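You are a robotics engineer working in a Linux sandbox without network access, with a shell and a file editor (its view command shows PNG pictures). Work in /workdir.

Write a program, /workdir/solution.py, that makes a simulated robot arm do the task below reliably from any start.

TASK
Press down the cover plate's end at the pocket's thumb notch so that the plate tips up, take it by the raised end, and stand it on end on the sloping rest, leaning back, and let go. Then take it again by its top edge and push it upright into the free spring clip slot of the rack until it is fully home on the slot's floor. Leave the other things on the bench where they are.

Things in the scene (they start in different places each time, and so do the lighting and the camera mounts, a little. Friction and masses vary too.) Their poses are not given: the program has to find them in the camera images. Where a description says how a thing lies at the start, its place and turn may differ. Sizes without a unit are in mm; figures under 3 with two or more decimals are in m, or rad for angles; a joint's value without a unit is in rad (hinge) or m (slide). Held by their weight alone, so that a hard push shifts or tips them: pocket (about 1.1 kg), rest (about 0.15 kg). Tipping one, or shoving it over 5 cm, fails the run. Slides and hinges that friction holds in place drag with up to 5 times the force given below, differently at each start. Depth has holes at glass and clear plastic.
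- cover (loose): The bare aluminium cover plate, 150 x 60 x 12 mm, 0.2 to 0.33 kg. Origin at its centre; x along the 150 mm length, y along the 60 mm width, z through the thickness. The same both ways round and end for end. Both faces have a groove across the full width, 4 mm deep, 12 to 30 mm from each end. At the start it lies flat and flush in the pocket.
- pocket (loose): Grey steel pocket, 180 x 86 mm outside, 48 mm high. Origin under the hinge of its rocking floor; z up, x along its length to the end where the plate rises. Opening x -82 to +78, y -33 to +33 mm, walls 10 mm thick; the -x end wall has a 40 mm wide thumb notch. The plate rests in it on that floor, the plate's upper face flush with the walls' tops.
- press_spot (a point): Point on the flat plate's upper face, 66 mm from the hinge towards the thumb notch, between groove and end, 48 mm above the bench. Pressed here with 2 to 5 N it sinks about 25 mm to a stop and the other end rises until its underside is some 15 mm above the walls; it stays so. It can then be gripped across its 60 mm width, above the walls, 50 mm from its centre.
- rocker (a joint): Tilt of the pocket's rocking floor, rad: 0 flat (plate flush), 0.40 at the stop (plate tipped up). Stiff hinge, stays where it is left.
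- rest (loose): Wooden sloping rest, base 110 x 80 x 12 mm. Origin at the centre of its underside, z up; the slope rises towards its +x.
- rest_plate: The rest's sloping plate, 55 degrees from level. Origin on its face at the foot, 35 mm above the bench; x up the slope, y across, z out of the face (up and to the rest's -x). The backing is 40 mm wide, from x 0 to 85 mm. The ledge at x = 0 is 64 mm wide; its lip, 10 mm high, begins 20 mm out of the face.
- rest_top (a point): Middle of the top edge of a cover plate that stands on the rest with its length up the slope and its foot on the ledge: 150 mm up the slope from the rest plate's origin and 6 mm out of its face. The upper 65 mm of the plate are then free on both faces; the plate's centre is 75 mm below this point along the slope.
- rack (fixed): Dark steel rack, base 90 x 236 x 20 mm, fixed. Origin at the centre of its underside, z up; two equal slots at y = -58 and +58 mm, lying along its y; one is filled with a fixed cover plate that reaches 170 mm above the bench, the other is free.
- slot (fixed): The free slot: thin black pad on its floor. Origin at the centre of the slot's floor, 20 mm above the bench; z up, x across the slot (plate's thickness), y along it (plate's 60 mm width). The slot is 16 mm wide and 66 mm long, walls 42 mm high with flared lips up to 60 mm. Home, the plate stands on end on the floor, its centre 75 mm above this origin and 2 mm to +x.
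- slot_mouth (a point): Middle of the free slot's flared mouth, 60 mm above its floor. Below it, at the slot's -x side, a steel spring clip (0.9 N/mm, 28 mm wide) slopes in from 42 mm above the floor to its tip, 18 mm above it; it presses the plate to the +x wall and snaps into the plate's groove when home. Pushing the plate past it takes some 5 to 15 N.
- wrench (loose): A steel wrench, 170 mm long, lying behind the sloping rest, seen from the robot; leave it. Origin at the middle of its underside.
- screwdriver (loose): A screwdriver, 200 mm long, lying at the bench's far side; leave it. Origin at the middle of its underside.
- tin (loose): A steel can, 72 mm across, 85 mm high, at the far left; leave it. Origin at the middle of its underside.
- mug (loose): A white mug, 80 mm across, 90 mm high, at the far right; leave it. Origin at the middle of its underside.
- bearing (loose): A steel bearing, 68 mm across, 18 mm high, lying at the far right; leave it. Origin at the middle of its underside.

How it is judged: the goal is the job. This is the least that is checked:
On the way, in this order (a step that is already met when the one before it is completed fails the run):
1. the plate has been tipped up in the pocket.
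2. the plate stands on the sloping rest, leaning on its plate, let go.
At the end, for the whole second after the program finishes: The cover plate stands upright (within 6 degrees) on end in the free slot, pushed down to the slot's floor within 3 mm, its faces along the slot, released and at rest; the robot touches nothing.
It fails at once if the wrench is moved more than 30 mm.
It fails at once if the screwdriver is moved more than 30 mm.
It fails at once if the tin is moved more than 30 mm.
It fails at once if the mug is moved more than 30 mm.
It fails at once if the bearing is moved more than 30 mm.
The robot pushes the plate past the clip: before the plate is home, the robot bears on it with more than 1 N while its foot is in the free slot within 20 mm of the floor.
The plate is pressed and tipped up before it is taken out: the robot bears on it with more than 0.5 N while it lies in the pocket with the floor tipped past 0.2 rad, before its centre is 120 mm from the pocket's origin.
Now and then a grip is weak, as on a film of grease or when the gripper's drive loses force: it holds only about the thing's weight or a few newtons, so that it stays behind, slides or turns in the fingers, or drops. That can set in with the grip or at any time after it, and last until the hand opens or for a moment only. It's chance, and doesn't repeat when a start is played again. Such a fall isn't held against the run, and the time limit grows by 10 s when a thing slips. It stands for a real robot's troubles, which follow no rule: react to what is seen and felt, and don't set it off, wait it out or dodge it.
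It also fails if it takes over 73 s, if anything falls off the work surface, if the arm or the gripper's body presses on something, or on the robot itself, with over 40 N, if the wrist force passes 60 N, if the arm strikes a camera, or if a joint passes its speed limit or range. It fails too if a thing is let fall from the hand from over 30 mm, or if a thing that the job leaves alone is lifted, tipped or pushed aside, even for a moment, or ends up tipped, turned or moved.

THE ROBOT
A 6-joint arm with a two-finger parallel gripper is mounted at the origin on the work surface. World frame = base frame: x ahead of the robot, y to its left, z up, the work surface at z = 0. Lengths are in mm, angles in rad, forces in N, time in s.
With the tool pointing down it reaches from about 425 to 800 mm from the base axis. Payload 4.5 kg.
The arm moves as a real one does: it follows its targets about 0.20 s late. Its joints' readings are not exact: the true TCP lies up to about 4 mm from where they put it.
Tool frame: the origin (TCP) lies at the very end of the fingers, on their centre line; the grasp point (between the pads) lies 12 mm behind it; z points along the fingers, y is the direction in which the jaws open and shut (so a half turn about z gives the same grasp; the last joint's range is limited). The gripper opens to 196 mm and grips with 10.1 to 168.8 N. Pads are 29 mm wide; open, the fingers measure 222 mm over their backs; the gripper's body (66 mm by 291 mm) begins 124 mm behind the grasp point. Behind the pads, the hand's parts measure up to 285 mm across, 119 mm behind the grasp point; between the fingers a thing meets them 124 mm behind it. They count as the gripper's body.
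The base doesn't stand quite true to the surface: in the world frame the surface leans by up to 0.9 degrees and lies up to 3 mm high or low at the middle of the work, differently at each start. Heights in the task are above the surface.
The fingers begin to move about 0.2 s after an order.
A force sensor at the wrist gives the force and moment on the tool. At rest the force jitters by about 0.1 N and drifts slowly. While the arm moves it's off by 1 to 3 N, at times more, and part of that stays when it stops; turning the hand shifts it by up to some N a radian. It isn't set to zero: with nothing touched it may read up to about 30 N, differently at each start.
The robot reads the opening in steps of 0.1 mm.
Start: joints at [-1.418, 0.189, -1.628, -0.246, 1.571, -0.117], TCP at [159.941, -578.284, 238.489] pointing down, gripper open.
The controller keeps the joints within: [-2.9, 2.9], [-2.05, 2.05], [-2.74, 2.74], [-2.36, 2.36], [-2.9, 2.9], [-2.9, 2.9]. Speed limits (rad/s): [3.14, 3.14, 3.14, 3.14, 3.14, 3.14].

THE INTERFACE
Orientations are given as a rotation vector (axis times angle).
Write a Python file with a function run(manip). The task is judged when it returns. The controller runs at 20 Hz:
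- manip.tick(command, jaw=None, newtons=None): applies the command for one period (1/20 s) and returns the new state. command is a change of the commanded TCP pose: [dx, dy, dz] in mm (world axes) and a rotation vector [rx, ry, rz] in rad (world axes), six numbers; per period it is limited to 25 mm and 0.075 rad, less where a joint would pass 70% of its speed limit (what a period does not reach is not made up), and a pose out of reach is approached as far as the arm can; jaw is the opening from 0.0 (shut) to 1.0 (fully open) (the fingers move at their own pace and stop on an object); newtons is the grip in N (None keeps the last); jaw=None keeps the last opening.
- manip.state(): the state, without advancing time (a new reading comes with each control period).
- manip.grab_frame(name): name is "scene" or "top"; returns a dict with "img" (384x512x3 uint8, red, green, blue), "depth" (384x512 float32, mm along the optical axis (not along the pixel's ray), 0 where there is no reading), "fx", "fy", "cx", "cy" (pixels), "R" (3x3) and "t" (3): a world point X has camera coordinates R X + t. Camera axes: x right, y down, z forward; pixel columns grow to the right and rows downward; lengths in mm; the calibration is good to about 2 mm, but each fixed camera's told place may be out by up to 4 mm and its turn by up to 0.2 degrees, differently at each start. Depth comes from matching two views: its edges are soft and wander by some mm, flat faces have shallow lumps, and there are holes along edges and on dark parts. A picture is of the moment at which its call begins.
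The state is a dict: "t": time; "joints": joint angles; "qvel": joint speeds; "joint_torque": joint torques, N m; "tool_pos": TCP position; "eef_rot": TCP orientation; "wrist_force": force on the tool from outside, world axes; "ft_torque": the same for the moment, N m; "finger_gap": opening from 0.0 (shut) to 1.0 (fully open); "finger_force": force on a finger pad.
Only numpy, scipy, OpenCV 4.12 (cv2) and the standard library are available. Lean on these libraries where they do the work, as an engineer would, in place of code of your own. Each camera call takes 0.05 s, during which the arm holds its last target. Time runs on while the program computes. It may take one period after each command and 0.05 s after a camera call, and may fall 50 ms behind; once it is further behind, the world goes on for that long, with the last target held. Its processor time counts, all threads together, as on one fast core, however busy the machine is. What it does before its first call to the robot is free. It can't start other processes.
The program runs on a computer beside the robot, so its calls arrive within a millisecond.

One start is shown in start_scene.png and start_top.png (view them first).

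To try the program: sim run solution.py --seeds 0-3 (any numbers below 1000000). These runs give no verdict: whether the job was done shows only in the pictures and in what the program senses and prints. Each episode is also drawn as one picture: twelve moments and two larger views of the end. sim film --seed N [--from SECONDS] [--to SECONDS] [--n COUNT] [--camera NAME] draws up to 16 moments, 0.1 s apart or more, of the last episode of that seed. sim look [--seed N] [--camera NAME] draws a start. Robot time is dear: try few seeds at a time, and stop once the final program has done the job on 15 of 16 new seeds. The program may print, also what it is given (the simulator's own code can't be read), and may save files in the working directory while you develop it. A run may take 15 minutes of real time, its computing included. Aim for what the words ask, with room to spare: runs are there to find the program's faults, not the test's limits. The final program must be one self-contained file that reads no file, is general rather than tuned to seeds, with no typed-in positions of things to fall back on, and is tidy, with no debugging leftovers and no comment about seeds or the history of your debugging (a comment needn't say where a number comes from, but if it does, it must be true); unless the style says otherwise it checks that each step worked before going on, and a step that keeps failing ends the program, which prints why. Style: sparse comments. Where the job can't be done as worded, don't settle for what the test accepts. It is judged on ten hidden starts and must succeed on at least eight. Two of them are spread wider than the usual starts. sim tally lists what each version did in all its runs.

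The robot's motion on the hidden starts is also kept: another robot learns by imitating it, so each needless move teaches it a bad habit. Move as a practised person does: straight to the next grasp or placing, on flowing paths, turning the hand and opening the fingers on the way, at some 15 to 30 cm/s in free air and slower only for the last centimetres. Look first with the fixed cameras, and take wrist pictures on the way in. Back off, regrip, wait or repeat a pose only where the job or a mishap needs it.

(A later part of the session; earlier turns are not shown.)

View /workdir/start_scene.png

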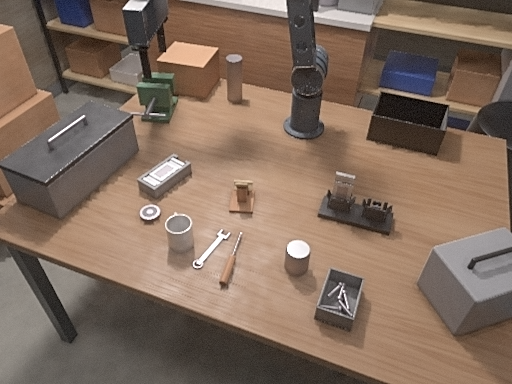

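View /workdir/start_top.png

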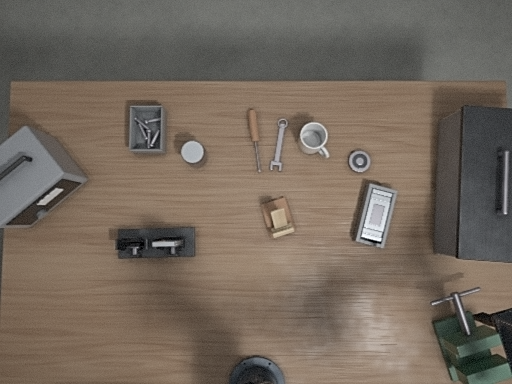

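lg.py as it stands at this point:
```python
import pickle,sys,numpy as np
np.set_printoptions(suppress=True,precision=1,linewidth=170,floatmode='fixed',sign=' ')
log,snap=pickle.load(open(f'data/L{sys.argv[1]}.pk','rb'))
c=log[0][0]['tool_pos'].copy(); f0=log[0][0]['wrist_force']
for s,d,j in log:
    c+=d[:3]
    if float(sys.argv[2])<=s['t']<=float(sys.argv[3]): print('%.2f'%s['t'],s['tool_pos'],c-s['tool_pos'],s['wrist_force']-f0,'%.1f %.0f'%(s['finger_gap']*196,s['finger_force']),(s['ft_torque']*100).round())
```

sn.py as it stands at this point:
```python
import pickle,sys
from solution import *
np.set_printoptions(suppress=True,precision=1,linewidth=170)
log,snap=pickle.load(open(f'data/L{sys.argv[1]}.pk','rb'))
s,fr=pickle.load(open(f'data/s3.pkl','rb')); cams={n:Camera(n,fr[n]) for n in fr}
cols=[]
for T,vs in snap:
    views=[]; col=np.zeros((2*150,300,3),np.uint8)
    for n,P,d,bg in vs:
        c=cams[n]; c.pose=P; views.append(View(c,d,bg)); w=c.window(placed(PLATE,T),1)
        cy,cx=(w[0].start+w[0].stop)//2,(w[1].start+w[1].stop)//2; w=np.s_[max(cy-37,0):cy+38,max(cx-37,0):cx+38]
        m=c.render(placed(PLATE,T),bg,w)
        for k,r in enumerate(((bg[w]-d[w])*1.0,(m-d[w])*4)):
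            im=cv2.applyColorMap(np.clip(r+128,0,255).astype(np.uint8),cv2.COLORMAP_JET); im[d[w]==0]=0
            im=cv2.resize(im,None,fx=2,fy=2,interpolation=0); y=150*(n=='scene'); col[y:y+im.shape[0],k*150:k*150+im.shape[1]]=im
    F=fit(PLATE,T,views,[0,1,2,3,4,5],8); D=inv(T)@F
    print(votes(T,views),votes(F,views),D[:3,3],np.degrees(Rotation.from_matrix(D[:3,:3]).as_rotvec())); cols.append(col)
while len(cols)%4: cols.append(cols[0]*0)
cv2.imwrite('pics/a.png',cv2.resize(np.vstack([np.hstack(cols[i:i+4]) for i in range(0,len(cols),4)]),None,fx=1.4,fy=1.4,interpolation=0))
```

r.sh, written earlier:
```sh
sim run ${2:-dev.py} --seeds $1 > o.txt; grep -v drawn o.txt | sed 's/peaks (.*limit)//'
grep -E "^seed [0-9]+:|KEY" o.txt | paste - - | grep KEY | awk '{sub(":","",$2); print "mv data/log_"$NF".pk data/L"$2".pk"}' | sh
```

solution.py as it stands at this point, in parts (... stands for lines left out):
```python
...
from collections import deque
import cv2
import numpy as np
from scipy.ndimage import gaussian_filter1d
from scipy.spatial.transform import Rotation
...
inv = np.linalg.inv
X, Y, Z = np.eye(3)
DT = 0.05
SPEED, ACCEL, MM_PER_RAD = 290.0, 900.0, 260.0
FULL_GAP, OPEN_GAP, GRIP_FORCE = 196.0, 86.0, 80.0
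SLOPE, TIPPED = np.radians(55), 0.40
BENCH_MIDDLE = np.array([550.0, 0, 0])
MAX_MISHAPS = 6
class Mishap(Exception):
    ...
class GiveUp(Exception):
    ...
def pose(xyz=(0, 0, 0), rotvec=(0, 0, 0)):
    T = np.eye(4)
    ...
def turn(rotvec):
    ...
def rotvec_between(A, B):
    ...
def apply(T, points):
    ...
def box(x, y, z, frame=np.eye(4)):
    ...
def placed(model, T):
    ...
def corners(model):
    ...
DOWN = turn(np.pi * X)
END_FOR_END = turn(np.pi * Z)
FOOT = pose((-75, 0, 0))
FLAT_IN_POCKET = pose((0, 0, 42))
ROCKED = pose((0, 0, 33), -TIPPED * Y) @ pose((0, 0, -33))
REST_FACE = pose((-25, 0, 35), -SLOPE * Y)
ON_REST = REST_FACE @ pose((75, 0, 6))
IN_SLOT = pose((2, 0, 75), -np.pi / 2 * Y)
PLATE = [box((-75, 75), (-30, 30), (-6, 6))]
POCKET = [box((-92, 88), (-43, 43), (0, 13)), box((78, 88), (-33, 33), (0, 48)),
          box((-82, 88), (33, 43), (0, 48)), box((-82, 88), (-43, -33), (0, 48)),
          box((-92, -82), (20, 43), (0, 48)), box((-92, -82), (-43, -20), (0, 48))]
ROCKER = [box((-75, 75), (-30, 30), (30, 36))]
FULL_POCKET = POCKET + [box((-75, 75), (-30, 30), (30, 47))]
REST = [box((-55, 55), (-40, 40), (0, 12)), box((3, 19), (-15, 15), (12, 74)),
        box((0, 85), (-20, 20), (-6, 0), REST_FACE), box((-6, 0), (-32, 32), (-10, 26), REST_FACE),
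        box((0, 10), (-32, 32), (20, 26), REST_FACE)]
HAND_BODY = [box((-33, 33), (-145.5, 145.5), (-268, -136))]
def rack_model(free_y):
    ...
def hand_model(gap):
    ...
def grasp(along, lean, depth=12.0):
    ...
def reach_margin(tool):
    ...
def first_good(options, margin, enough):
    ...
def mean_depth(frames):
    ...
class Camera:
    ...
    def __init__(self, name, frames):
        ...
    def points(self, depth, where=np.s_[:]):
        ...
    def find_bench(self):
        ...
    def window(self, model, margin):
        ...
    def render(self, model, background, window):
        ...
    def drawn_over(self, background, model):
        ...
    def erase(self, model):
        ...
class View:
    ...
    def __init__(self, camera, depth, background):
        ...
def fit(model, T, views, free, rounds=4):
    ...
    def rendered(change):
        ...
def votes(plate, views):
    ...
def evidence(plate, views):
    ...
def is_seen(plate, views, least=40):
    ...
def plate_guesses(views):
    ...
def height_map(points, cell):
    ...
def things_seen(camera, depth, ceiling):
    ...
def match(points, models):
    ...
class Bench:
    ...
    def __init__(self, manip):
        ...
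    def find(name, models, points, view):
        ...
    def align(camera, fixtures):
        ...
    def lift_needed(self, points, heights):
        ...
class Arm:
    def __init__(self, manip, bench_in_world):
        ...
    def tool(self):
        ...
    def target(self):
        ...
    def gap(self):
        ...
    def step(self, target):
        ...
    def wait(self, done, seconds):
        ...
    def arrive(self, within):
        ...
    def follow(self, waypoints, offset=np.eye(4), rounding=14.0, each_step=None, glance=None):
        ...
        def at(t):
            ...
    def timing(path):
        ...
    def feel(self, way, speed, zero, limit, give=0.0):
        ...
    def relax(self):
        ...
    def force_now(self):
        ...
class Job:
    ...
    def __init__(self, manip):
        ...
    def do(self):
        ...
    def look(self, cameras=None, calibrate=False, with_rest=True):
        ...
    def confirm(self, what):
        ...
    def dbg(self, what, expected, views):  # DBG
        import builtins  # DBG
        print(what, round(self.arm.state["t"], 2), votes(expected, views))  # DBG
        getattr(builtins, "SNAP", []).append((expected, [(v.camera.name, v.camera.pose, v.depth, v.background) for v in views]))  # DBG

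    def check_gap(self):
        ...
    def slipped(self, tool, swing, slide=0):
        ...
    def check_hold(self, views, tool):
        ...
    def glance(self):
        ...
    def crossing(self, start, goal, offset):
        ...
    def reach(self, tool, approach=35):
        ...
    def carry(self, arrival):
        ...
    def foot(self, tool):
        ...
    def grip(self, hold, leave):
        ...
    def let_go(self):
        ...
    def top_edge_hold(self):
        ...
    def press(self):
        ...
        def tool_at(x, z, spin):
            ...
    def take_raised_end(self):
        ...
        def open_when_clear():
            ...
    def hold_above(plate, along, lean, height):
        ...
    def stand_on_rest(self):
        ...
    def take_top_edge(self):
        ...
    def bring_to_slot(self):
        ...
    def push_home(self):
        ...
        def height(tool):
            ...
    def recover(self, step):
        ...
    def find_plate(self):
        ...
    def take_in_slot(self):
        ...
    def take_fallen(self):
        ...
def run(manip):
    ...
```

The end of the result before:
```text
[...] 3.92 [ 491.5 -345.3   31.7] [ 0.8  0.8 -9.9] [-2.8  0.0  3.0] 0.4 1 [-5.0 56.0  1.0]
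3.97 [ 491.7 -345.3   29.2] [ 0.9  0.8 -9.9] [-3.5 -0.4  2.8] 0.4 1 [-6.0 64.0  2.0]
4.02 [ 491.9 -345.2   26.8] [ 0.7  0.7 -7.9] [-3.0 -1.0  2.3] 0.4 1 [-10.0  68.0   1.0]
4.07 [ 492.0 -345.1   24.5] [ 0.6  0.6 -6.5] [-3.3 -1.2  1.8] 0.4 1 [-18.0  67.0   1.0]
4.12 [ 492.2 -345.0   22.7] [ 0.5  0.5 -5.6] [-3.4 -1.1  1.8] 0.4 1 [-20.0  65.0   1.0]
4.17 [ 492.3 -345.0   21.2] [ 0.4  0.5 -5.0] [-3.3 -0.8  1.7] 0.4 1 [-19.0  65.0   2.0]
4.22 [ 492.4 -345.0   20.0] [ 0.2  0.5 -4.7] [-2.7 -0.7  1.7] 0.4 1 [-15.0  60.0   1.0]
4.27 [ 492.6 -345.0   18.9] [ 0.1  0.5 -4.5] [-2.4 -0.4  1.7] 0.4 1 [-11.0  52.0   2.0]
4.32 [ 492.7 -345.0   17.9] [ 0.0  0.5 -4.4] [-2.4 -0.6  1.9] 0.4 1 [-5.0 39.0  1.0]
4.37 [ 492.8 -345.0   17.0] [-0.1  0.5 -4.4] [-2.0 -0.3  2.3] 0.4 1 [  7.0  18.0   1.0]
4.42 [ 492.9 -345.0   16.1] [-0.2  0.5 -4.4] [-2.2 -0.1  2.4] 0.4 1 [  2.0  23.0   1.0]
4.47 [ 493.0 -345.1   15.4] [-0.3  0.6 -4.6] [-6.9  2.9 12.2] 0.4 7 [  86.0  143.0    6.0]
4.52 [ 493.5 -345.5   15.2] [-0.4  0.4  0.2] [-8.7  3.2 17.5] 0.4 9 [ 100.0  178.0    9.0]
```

```bash
cd /workdir; python3 lg.py 3 4.5 4.9; echo; python3 lg.py 3 8.6 10.1; echo;  python3 lg.py 3 11.3 12.1; echo; python3 lg.py 3 14.3 17.3; ls -t pics | head -3; cp pics/$(ls -t pics | grep film | head -1) pics/f.png
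```

View /workdir/pics/f.png

```text
4.52 [ 493.5 -345.5   15.2] [-0.4  0.4  0.2] [-8.7  3.2 17.5] 0.4 9 [ 100.0  178.0    9.0]
4.67 [ 493.6 -345.7   15.3] [-0.6  0.6  1.6] [-5.4  1.2 12.8] 0.4 7 [ 41.0  98.0   5.0]
4.72 [ 493.5 -345.6   15.5] [-0.6  0.4  4.4] [-3.2 -0.9  7.1] 0.4 4 [-17.0  44.0   2.0]
4.77 [ 493.1 -345.1   15.7] [-0.2 -0.0  9.8] [-1.9 -0.7  0.0] 0.4 1 [-12.0  12.0   0.0]
4.82 [ 492.3 -344.4   16.5] [ 0.5 -0.7 16.9] [-1.7  0.4 -2.5] 0.4 0 [ 3.0  2.0  1.0]
4.87 [ 491.8 -344.2   19.2] [ 1.0 -1.0 24.1] [-2.7 -0.4 -4.6] 0.4 0 [-9.0 13.0 -0.0]

8.62 [ 513.9   20.2  167.6] [ -3.3   1.5 -19.5] [-1.4  0.1 -5.0] 59.1 80 [   4.0  108.0    3.0]
8.67 [ 513.0   20.5  161.7] [ -2.3   1.1 -13.5] [-1.4  0.0 -4.4] 59.1 80 [   3.0  110.0    2.0]
8.72 [ 512.2   20.8  157.4] [-1.6  0.9 -9.2] [-1.5 -0.0 -5.4] 59.1 80 [   2.0  110.0    2.0]
8.77 [ 511.8   20.9  154.6] [-1.1  0.7 -6.4] [-1.5  0.4 -4.5] 59.1 80 [   1.0  108.0    2.0]
8.92 [ 511.3   21.1  151.0] [-1.4  0.5 -4.7] [-1.0 -0.3 -3.4] 59.1 80 [   2.0  101.0    1.0]
8.97 [ 511.1   21.1  150.3] [-2.0  0.3 -5.8] [-0.3 -0.3 -3.3] 59.1 80 [  1.0  97.0   2.0]
9.02 [ 510.8   21.1  149.4] [-2.5  0.2 -6.7] [-0.4 -0.3 -3.1] 59.1 80 [  0.0  96.0   2.0]
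9.07 [ 510.4   21.2  148.0] [-2.7  0.0 -7.3] [-0.5  0.4 -3.0] 59.1 80 [  0.0  97.0   1.0]
9.12 [ 509.7   21.3  146.5] [-2.8 -0.1 -7.6] [-0.5 -0.4 -3.2] 59.1 80 [   0.0  105.0    2.0]
9.17 [ 509.0   21.3  144.7] [-2.9 -0.2 -7.7] [-1.0  0.1 -2.2] 59.1 80 [   2.0  114.0    2.0]
9.22 [ 508.3   21.2  142.9] [-2.7 -0.2 -7.3] [-1.8  0.2 -2.4] 59.1 80 [   0.0  118.0    0.0]
9.27 [ 507.5   21.0  141.1] [-2.4 -0.0 -6.1] [-2.1  0.0 -2.5] 59.1 80 [ -1.0 121.0  -0.0]
9.32 [ 506.9   20.8  139.5] [-2.1  0.1 -5.1] [-2.0 -0.7 -2.8] 59.1 80 [ -0.0 121.0   0.0]
9.37 [ 506.9   20.8  139.0] [-2.6  0.2 -5.2] [-2.0  1.4  5.0] 59.1 80 [ 29.0  55.0  11.0]
9.42 [ 507.1   20.7  138.9] [-0.2  0.0  0.1] [-2.3  1.7  8.7] 59.1 80 [ 33.0  29.0  12.0]
9.47 [ 507.2   20.7  138.9] [-0.3  0.0  0.1] [-2.5  1.6  8.4] 59.1 80 [ 38.0  54.0  12.0]
9.52 [ 507.1   20.7  138.9] [-0.2  0.0  0.1] [-1.7  1.7  7.2] 59.1 80 [ 38.0  40.0  14.0]
9.57 [ 507.1   20.7  139.0] [-0.1  0.1  0.1] [-0.6  1.2  5.0] 59.1 80 [ 34.0  36.0  14.0]
9.62 [ 507.0   20.7  139.0] [-0.1  0.1  0.0] [ 0.0  0.9  2.9] 59.1 80 [ 29.0  35.0   9.0]
9.67 [ 506.7   20.6  138.8] [ 0.2  0.1  0.2] [-1.0 -0.3 -0.1] 63.9 0 [  1.0  84.0   1.0]
9.72 [ 506.3   20.6  138.5] [ 0.6  0.2  0.6] [-1.1 -0.2 -0.6] 72.9 0 [  0.0  86.0   2.0]
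9.87 [ 506.6   20.4  139.1] [-0.2  0.3  1.3] [-1.1 -0.0 -0.4] 85.3 0 [  0.0  82.0   2.0]
9.92 [ 506.6   20.4  139.4] [-1.2  0.4  3.9] [-0.8 -0.2 -0.7] 85.8 0 [  0.0  83.0   1.0]
9.97 [ 506.4   20.4  140.1] [-2.7  0.4  8.5] [-0.6 -0.6 -1.7] 85.9 0 [  0.0  85.0   1.0]
10.02 [ 505.9   20.4  141.6] [-4.3  0.4 13.6] [-0.9  0.3 -2.2] 85.9 0 [  0.0  86.0   1.0]
10.07 [ 505.0   20.4  144.3] [-4.7  0.4 15.5] [-0.8  0.5 -1.8] 85.9 0 [  1.0  87.0   1.0]

11.32 [ 509.8   19.6  148.5] [ -8.6   1.2 -13.3] [-0.5 -0.3 -1.0] 86.1 0 [  -6.0 -169.0    0.0]
11.37 [ 507.1   19.8  145.0] [-5.9  1.0 -9.9] [-0.8  0.3 -0.5] 86.1 0 [  -5.0 -155.0    0.0]
11.42 [ 505.0   20.0  142.1] [-3.8  0.9 -7.0] [-1.0 -0.2 -1.0] 86.1 0 [  -5.0 -156.0   -0.0]
11.47 [ 503.6   20.1  140.1] [-2.5  0.7 -5.0] [-1.8  0.0 -1.0] 86.1 0 [  -4.0 -157.0   -0.0]
11.52 [ 502.8   20.2  138.7] [-1.6  0.6 -3.7] [-1.1  0.1 -0.8] 86.1 0 [  -4.0 -157.0    1.0]
11.57 [ 502.3   20.2  137.9] [-1.1  0.6 -2.8] [-1.5  0.1 -0.3] 86.1 0 [  -4.0 -156.0   -0.0]
11.62 [ 502.0   20.3  137.3] [-0.8  0.5 -2.2] [-1.0 -0.2 -0.1] 86.1 0 [  -4.0 -156.0    0.0]
11.67 [ 501.7   20.3  136.9] [-0.6  0.5 -1.8] [-0.9 -0.1 -0.4] 81.2 0 [  -4.0 -156.0    0.0]
11.72 [ 501.6   20.3  136.6] [-0.5  0.5 -1.5] [-1.1  0.2 -0.3] 72.3 0 [  -4.0 -156.0    0.0]
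11.77 [ 501.5   20.4  136.4] [-0.4  0.4 -1.3] [-0.1  6.5  1.0] 62.0 1 [ 113.0 -155.0  -78.0]
11.82 [ 501.5   20.3  136.3] [-0.4  0.5 -1.3] [-1.3 -0.0  1.9] 59.1 80 [  -6.0 -119.0   -0.0]
11.87 [ 501.5   20.3  136.3] [ 0.1  0.5  0.1] [-0.9 -0.2  2.4] 59.1 80 [  -7.0 -116.0    1.0]
11.92 [ 501.6   20.3  136.3] [ 1.1  0.5  3.0] [-1.0  0.0  3.3] 59.1 80 [  -7.0 -103.0    2.0]
11.97 [ 501.5   20.3  136.5] [ 3.0  0.4  8.1] [-1.6 -0.3 -3.8] 59.1 80 [  -8.0 -196.0    1.0]
12.02 [ 501.5   20.3  137.6] [  5.3   0.4  14.6] [-1.5 -0.3 -5.2] 59.1 80 [  -5.0 -221.0   -0.0]
12.07 [ 502.3   20.3  140.3] [  6.8   0.3  21.7] [-1.8 -0.4 -5.5] 59.1 80 [  -5.0 -220.0   -1.0]

14.32 [ 399.0  380.2  215.2] [ 0.3  1.6 -7.9] [-1.0  0.2 -4.5] 59.1 80 [ 1.0  3.0  2.0]
14.47 [ 399.2  381.2  210.3] [ 0.0  0.4 -5.9] [-0.9  0.0 -3.1] 59.1 80 [-2.0 -1.0  2.0]
14.52 [ 399.4  381.4  209.4] [-0.2  0.0 -8.1] [-1.0  0.1 -2.5] 59.1 80 [-1.0 -1.0  2.0]
14.57 [ 399.5  381.5  208.1] [-0.4 -0.3 -9.8] [-0.7 -0.3 -2.5] 59.1 80 [-3.0 -2.0  2.0]
14.62 [ 399.5  381.4  206.1] [ -0.4  -0.4 -10.8] [-0.6 -0.3 -2.5] 59.1 80 [-2.0 -2.0  1.0]
14.67 [ 399.3  381.2  203.7] [ -0.3  -0.4 -10.1] [-0.7 -0.2 -3.0] 59.1 80 [-2.0 -1.0  2.0]
14.72 [ 399.1  381.1  201.1] [ -0.1  -0.3 -10.3] [-1.5  0.1 -3.0] 59.1 80 [-3.0  0.0  2.0]
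14.77 [ 399.0  381.0  198.5] [  0.1  -0.1 -10.5] [-1.4 -0.0 -3.2] 59.1 80 [-4.0  1.0  3.0]
14.82 [ 398.9  380.9  196.0] [  0.2  -0.1 -10.7] [-1.2 -0.3 -2.9] 59.1 80 [-3.0 -0.0  2.0]
14.87 [ 398.9  380.9  193.4] [  0.3  -0.0 -10.8] [-1.4 -0.5 -2.9] 59.1 80 [-3.0 -1.0  1.0]
14.92 [ 398.9  380.8  190.8] [  0.3   0.0 -11.0] [-1.3 -0.7 -3.6] 59.1 80 [-3.0 -0.0  3.0]
14.97 [ 399.0  380.8  188.1] [  0.3   0.1 -11.0] [-1.3  0.4 -3.1] 59.1 80 [-2.0  0.0  2.0]
15.02 [ 399.0  380.7  185.4] [  0.3   0.1 -11.1] [-1.4 -0.7 -3.3] 59.1 80 [-3.0 -1.0  2.0]
15.07 [ 399.3  380.3  182.7] [  0.0   0.5 -11.1] [-3.1 -5.5  1.6] 59.1 80 [-197.0   60.0   -1.0]
15.12 [ 399.8  379.6  180.0] [ -0.6   0.9 -11.2] [-1.4 -3.7 -1.0] 59.1 80 [-153.0   55.0    2.0]
15.17 [ 399.6  379.5  176.9] [ -0.3   0.7 -10.9] [-1.4 -2.0 -1.7] 59.1 80 [-101.0   33.0    2.0]
15.22 [ 399.5  379.5  174.1] [ -0.1   0.6 -10.8] [-2.0 -2.6 -2.5] 59.1 80 [-103.0   26.0    1.0]
15.27 [ 399.5  379.5  171.4] [-0.2  0.5 -9.8] [-2.0 -3.2 -1.7] 59.1 80 [-111.0   28.0    8.0]
15.32 [ 399.8  379.5  169.1] [-0.4  0.3 -9.3] [-2.8 -4.4  1.8] 59.1 79 [-184.0   58.0   19.0]
15.37 [ 399.9  379.5  166.9] [-0.6  0.2 -8.8] [-2.1 -4.2  2.8] 59.1 79 [-176.0   65.0   23.0]
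15.42 [ 400.0  379.4  164.9] [-0.6  0.0 -8.6] [-2.4 -4.0  3.3] 59.1 79 [-180.0   69.0   26.0]
15.47 [ 400.0  379.4  162.9] [-0.6 -0.1 -8.4] [-2.7 -4.3  3.9] 59.1 79 [-179.0   68.0   29.0]
15.52 [ 400.0  379.3  161.1] [-0.7 -0.3 -8.3] [-2.2 -4.4  4.7] 59.1 79 [-175.0   66.0   32.0]
15.57 [ 400.0  379.3  159.3] [-0.7 -0.5 -8.3] [-2.6 -4.3  5.3] 59.1 79 [-167.0   65.0   33.0]
15.62 [ 399.7  379.2  157.3] [-0.4 -0.6 -8.0] [-1.7 -2.2  1.2] 59.1 80 [-100.0   34.0   32.0]
15.67 [ 399.4  379.2  155.3] [-0.1 -0.6 -7.7] [-0.4 -0.9  0.5] 59.1 80 [-49.0   2.0  32.0]
15.72 [ 399.4  379.1  153.5] [-0.0 -0.6 -7.7] [-0.2 -1.0  0.2] 59.1 80 [-26.0  -9.0  31.0]
15.77 [ 399.4  379.0  151.7] [-0.0 -0.5 -7.7] [-0.3 -0.3 -0.1] 59.1 80 [ -7.0 -14.0  31.0]
15.82 [ 399.4  378.9  150.0] [ 0.0 -0.4 -7.5] [-0.9 -0.2 -0.1] 59.1 80 [ -5.0 -17.0  31.0]
15.87 [ 399.4  378.8  148.2] [ 0.0 -0.3 -6.5] [-0.3 -0.3 -0.2] 59.1 80 [ -3.0 -20.0  31.0]
15.92 [ 399.4  378.7  146.6] [ 0.1 -0.2 -5.6] [-0.4 -0.4 -0.5] 59.1 80 [ -4.0 -24.0  29.0]
15.97 [ 399.1  378.4  144.7] [ 0.4  0.1 -4.6] [ 0.5 -0.0 -6.8] 59.1 80 [ 25.0 -45.0  19.0]
16.02 [ 398.7  378.0  143.0] [ 0.8  0.5 -3.6] [ 0.2 -0.8 -7.0] 59.1 80 [ -3.0 -54.0  12.0]
16.07 [ 398.8  377.9  141.9] [ 0.7  0.5 -3.4] [-0.6 -1.0 -3.7] 59.1 80 [-32.0 -41.0  14.0]
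16.12 [ 399.3  378.0  141.5] [ 0.2  0.4 -3.7] [-0.6 -1.3 -1.5] 59.1 80 [-48.0 -15.0  18.0]
16.17 [ 399.5  378.1  140.9] [ 0.1  0.2 -4.0] [-0.9 -0.6 -1.2] 59.1 80 [-22.0   1.0  20.0]
16.22 [ 400.1  378.3  140.8] [-0.5  0.1 -4.6] [-4.4 -4.3 11.4] 59.1 79 [-197.0  122.0   33.0]
16.27 [ 400.6  378.4  140.7] [-1.1 -0.2 -5.3] [-6.6 -5.9 18.3] 59.1 79 [-286.0  197.0   40.0]
16.32 [ 401.2  378.5  140.6] [-0.5 -0.1  0.1] [-8.2 -7.3 23.0] 59.1 79 [-353.0  250.0   43.0]
16.37 [ 401.4  378.5  140.6] [-0.7 -0.1  0.0] [-8.5 -6.6 21.1] 59.1 79 [-327.0  256.0   48.0]
16.42 [ 401.3  378.4  140.7] [-0.7 -0.0  0.0] [-7.4 -3.8 16.6] 59.1 79 [-218.0  212.0   44.0]
16.47 [ 401.1  378.4  140.7] [-0.5 -0.0  0.0] [-5.6 -2.5 12.9] 59.1 79 [-159.0  164.0   33.0]
16.52 [ 401.0  378.4  140.7] [-0.4 -0.0 -0.0] [-4.6 -1.7  9.8] 59.1 79 [-111.0  126.0   25.0]
16.57 [ 400.7  378.3  140.5] [-0.1  0.1  0.2] [-0.9  0.1  0.3] 63.9 0 [-0.0  0.0  3.0]
16.62 [ 400.4  377.9  140.2] [ 0.2  0.4  0.5] [-1.1 -0.0 -0.5] 72.9 0 [-2.0  1.0  2.0]
16.67 [ 400.4  377.8  140.2] [ 0.2  0.6  2.0] [-1.0 -0.1 -0.2] 81.1 0 [-2.0 -1.0  2.0]
16.72 [ 400.4  377.8  140.4] [ 0.2  0.6  4.8] [-0.8 -0.3 -0.7] 84.3 0 [-2.0 -2.0  2.0]
16.77 [ 400.3  377.7  141.2] [ 0.2  0.7  9.7] [-0.9 -0.0 -1.2] 85.3 0 [-2.0 -1.0  2.0]
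16.82 [ 400.3  377.7  142.9] [  0.1   0.7  15.8] [-1.0 -0.3 -1.8] 85.8 0 [-2.0 -0.0  2.0]
16.87 [ 400.2  377.6  146.0] [-0.0  0.7 22.8] [-0.9  0.6 -2.8] 85.9 0 [-2.0 -0.0  2.0]
16.92 [ 400.3  377.7  150.8] [-0.2  0.7 27.9] [-1.2  1.1 -1.8] 85.9 0 [-2.0 -1.0  2.0]
16.97 [ 400.4  377.7  157.2] [-0.4  0.6 29.1] [-0.9  0.2 -0.7] 85.9 0 [-2.0 -1.0  1.0]
17.02 [ 400.6  377.9  164.7] [-0.6  0.4 26.9] [-0.5  0.1 -0.2] 86.1 0 [-2.0 -1.0  2.0]
17.07 [ 400.8  378.0  172.4] [-0.9  0.3 22.0] [-1.1  0.6  0.8] 86.1 0 [-3.0 -1.0  1.0]
17.12 [ 400.9  378.1  179.3] [-1.0  0.2 16.4] [-0.4  0.2  1.0] 86.1 0 [-2.0 -3.0  2.0]
a.png
film_35_3.png
film_34_3.png
```

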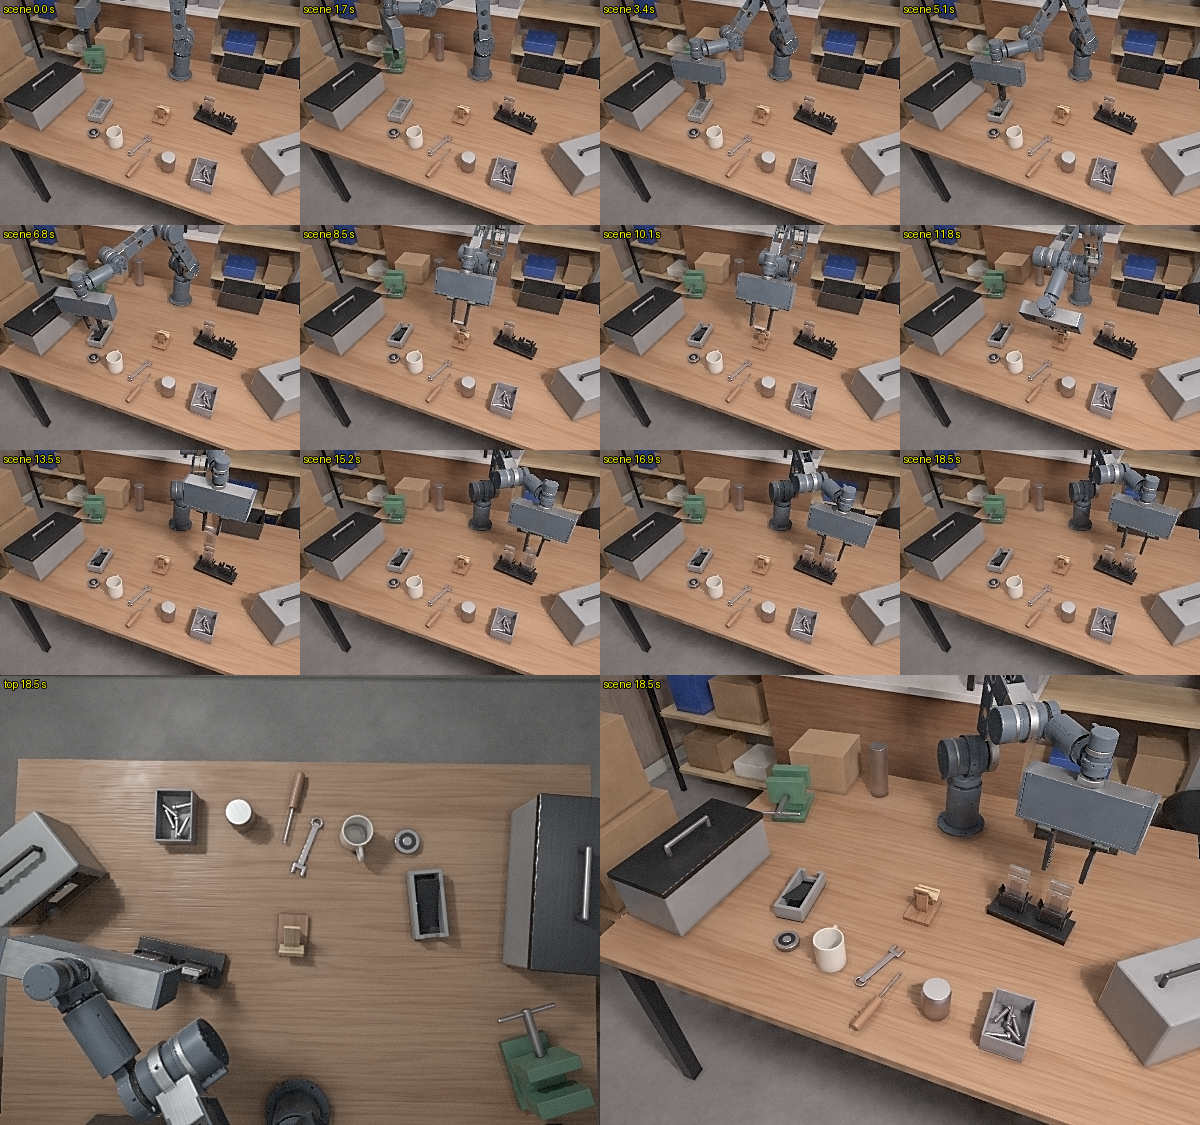

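```bash
cd /workdir; sed -i 's/print(what, round(self.arm.state\["t"\], 2), votes(expected, views))/print(what, round(self.arm.state["t"], 2), *votes(expected, views))/' solution.py; for s in 0 9 20 30; do sh r.sh $s; python3 sn.py $s | sed 's/np.int64//g'; done
```

```text
seed 0: ran (33.44 s, 0.44 s of it while the program computed)
  : {'wrist_N': 35.61, 'joint_speed': 0.6}
  printed:
    calib 4.075 [ 0.5 -0.2  4.6]
    press 5.625 6.916062465113871 True [-63.8   1.8  20. ]
    tipped up 5.72 802 66
    hold 18 19 7.97 35 17
    hold 142 18 8.43 160 18
    hold 52 -17 8.88 59 7
    hold 161 47 9.32 164 3
    calib 9.825 [-1.7  0.5 -0.1]
    hold 135 39 9.82 148 13
    rest 10.375 True [ 5.1 -0.3  7.8]
    on the rest 10.78 75 36
    10.8 s: the plate is not on the rest.
    hold 181 62 15.57 181 0
    hold 319 85 16.02 330 11
    hold 493 216 16.48 501 8
    calib 17.525 [ 0.   0.4 -0.3]
    hold 573 218 17.52 582 9
    slot 18.325 True [10.8  2.1 40.3]
    in the slot 19.23 91 328
    19.2 s: the plate is not in the slot.
    found 21.38 864 26
    [[  -0.4    0.1    0.9  408.6]
     [  -0.    -1.     0.1 -208.2]
     [   0.9    0.     0.4  113.3]
     [   0.     0.     0.     1. ]]
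    slot 25.1667 True [4.  5.4 8.9]
    in the slot 26.07 332 10
    26.1 s: the plate was not felt to reach the slot's floor.
    found 28.17 454 15
    [[  -0.    -0.1   -1.   434.8]
     [  -0.     1.    -0.1 -205.8]
     [   1.     0.    -0.    95.2]
     [   0.     0.     0.     1. ]]
    slot 31.1917 True [ 6.7  5.  -0. ]
    in the slot 32.09 328 6
    The plate is home.
    KEY 00040179
1 run
((802), (66)) ((812), (29)) [ 1.   4.1 -0.3] [ 0.8  2.1 -1.6]
((35), (17)) ((30), (2)) [-13.4 -13.2  -5.3] [-0.7 -1.2 -7.8]
((160), (18)) ((168), (2)) [-8.2  0.4 -0.2] [-0.1 -2.  -1.3]
((59), (7)) ((66), (0)) [-9.1 -3.3  0.8] [ 1.3  0.1 -2.7]
((164), (3)) ((167), (5)) [-4.8  2.7 -0.5] [ 1.1 -0.6  1.7]
((148), (13)) ((149), (3)) [-7.7  1.6  0.4] [-2.4  0.1  1.1]
((75), (36)) ((114), (5)) [-1.9 -0.8  4.3] [-3.9  1.3  1.1]
((181), (0)) ((183), (2)) [ 0.9  1.  -1. ] [0.6 0.  2.1]
((330), (11)) ((327), (10)) [-3.1  0.5  1.2] [-0.5 -0.1  2.2]
((501), (8)) ((501), (6)) [ 0.8 -2.5  0. ] [ 1.8 -0.5 -2.9]
((582), (9)) ((572), (10)) [-0.9  0.1  0.4] [1.1 0.4 2.9]
((91), (328)) ((426), (30)) [-14.5   2.2  13. ] [  8.2 -15.7   0.8]
((864), (26)) ((864), (26)) [ 0.2 -0.1  0.1] [ 0.2 -0.1 -0.3]
((332), (10)) ((344), (11)) [-1.  1. -1.] [ 0.8 -4.3 -0.2]
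((454), (15)) ((451), (16)) [-0. -0.  0.] [-0.3  0.   0.1]
((328), (6)) ((343), (7)) [-0.2  1.1 -0. ] [ 0.4 -2.5  1. ]
seed 9: ran (17.72 s, 0.17 s of it while the program computed)
  : {'wrist_N': 24.21, 'joint_speed': 0.64}
  printed:
    calib 3.075 [ 1.1  2.5 -1.6]
    press 4.275 3.434571124425382 True [-63.9  -1.   22.3]
    tipped up 4.38 726 71
    hold 150 58 6.62 161 11
    hold 88 35 7.08 96 8
    hold 18 -49 7.53 25 7
    calib 8.425 [ 1.4 -0.4 -0.4]
    hold 67 24 8.43 95 28
    rest 8.975 True [ 5.9 -0.   7. ]
    on the rest 9.38 92 13
    hold 2 -1 12.03 2 0
    hold 280 32 12.47 281 1
    hold 618 266 12.93 623 5
    calib 13.475 [ 0.6 -0.1  0.4]
    hold 746 376 13.47 753 7
    slot 15.475 True [ 4.6 -0.1  1. ]
    in the slot 16.38 486 6
    The plate is home.
    KEY 00069175
1 run
((726), (71)) ((755), (44)) [ 1.4 -2.4 -0.9] [2.8 1.4 1.2]
((161), (11)) ((165), (0)) [-8.6 -2.6 -1.7] [ 1.3 -1.3 -0.8]
((96), (8)) ((90), (3)) [-6.8  4.5 -2.2] [-6.4 -0.6  2.2]
((25), (7)) ((41), (4)) [-9.6 -3.4 -1.3] [-0.1  1.2 -4.8]
((95), (28)) ((94), (2)) [-4.1  2.1 -2. ] [-6.2 -2.1 -0.6]
((92), (13)) ((95), (4)) [-0.8  3.2  0.3] [-3.9 -1.7 -0.4]
((2), (0)) ((3), (0)) [-2.4 -6.7 -8.4] [-0.9  6.8 -5.8]
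((281), (1)) ((277), (3)) [ 1.8  3.8 -0.9] [1.6 0.2 2.5]
((623), (5)) ((614), (0)) [-3.1  0.8  1.8] [-0.9  1.   0. ]
((753), (7)) ((764), (13)) [-2.1  0.5  2.1] [-0.2 -1.6  0.3]
((486), (6)) ((490), (6)) [ 1.  -0.6 -0.4] [-0.3 -0.5 -0.2]
seed 20: ran (18.02 s, 0.33 s of it while the program computed)
  : {'wrist_N': 22.0, 'joint_speed': 0.66}
  printed:
    calib 2.475 [-0.1 -3.1  4.2]
    press 3.875 4.2533522233930245 True [-63.4  -0.7  21.6]
    tipped up 3.98 522 38
    hold 100 -7 6.22 127 27
    hold 113 -12 6.67 125 12
    hold 73 -12 7.12 82 9
    hold 35 -53 7.58 43 8
    calib 8.325 [-0.3  0.9 -0.8]
    hold 67 -5 8.32 75 8
    rest 8.825 True [6.8 0.2 7.7]
    on the rest 9.22 66 3
    hold 34 -2 11.57 60 26
    hold 258 43 12.03 270 12
    hold 515 258 12.47 520 5
    hold 692 558 12.93 700 8
    calib 13.825 [ 0.6  0.1 -0.7]
    hold 707 365 13.82 718 11
    slot 15.775 True [ 6.2 -0.2  1.5]
    in the slot 16.68 490 10
    The plate is home.
    KEY 00149152
1 run
((522), (38)) ((494), (39)) [-0.8  0.8 -1.3] [ 2.2 -1.1 -5.5]
((127), (27)) ((156), (4)) [-17.3   0.   -2.7] [ 2.3 -1.7 -0.3]
((125), (12)) ((137), (4)) [-12.8   2.3  -0.6] [-1.  -0.6 -1.4]
((82), (9)) ((87), (1)) [-12.9   0.5  -0.5] [ 0.1  0.1 -2. ]
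((43), (8)) ((46), (2)) [-12.2   1.    0.6] [-0.6 -0.3 -0.1]
((75), (8)) ((85), (1)) [-10.6  -0.3  -1.3] [-0.9 -1.5 -5.2]
((66), (3)) ((72), (4)) [-1.7  4.2 -0.7] [-0.2 -1.4 -1.1]
((60), (26)) ((81), (3)) [-3.9  0.5  3.4] [-0.2  0.6 -2.7]
((270), (12)) ((264), (5)) [-1.2  0.5  0.3] [-2.5  1.1 -1.2]
((520), (5)) ((525), (1)) [-1.4  1.6  1. ] [ 2.4  1.3 -0.7]
((700), (8)) ((710), (2)) [-2.3  1.3  0.6] [ 3.9  0.3 -1.7]
((718), (11)) ((732), (2)) [-3.1  1.1  0.7] [-0.1  1.2 -0.9]
((490), (10)) ((500), (3)) [-0.5  2.4 -2.6] [ 1.5 -2.5 -0.1]
seed 30: ran (19.28 s, 0.18 s of it while the program computed)
  : {'wrist_N': 27.73, 'joint_speed': 0.56}
  printed:
    calib 4.2833 [-2.8 -2.5 -0.1]
    press 5.6333 4.651315723658145 True [-63.3   0.2  20.7]
    tipped up 5.73 755 88
    hold 242 59 7.98 248 6
    hold 102 58 8.43 114 12
    hold 103 14 8.88 105 2
    calib 9.7333 [ 0.3 -0.4 -0.2]
    hold 304 202 9.73 307 3
    rest 10.2833 True [ 5.4 -0.6  7.4]
    on the rest 10.68 255 10
    hold 200 56 13.33 212 12
    hold 337 98 13.78 346 9
    hold 422 158 14.23 432 10
    calib 14.9833 [-0.8 -0.1 -0.2]
    hold 410 104 14.98 430 20
    slot 17.0333 True [ 4.4 -0.5  0.1]
    in the slot 17.93 329 13
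    The plate is home.
    KEY 00272730
1 run
((755), (88)) ((778), (49)) [ 2.2  2.1 -1.7] [ 0.1  0.4 -0.8]
((248), (6)) ((242), (3)) [-5.   0.8  0. ] [ 2.  -0.1  1.5]
((114), (12)) ((118), (4)) [-6.   4.1 -0.3] [ 3.7  0.5 -1.1]
((105), (2)) ((122), (1)) [-6.3 -0.6 -1.4] [ 1.1 -0.6  1.8]
((307), (3)) ((300), (0)) [-4.5  0.  -1.1] [ 2.5 -0.9 -2.1]
((255), (10)) ((246), (6)) [-2.8  1.5  0.2] [ 2.1  0.4 -1.1]
((212), (12)) ((213), (6)) [-9.8 -2.6  1.6] [ 1.1  2.  -1.5]
((346), (9)) ((341), (3)) [-3.5 -2.   3.1] [-2.8  0.2  0.4]
((432), (10)) ((431), (5)) [ 0.  -0.9  1.2] [-0.   0.1 -2. ]
((430), (20)) ((439), (16)) [-1.9 -1.4  0.9] [-0.1  0.7  0.2]
((329), (13)) ((328), (9)) [-1.6 -1.1  0.6] [ 0.2 -1.6 -0.9]
```

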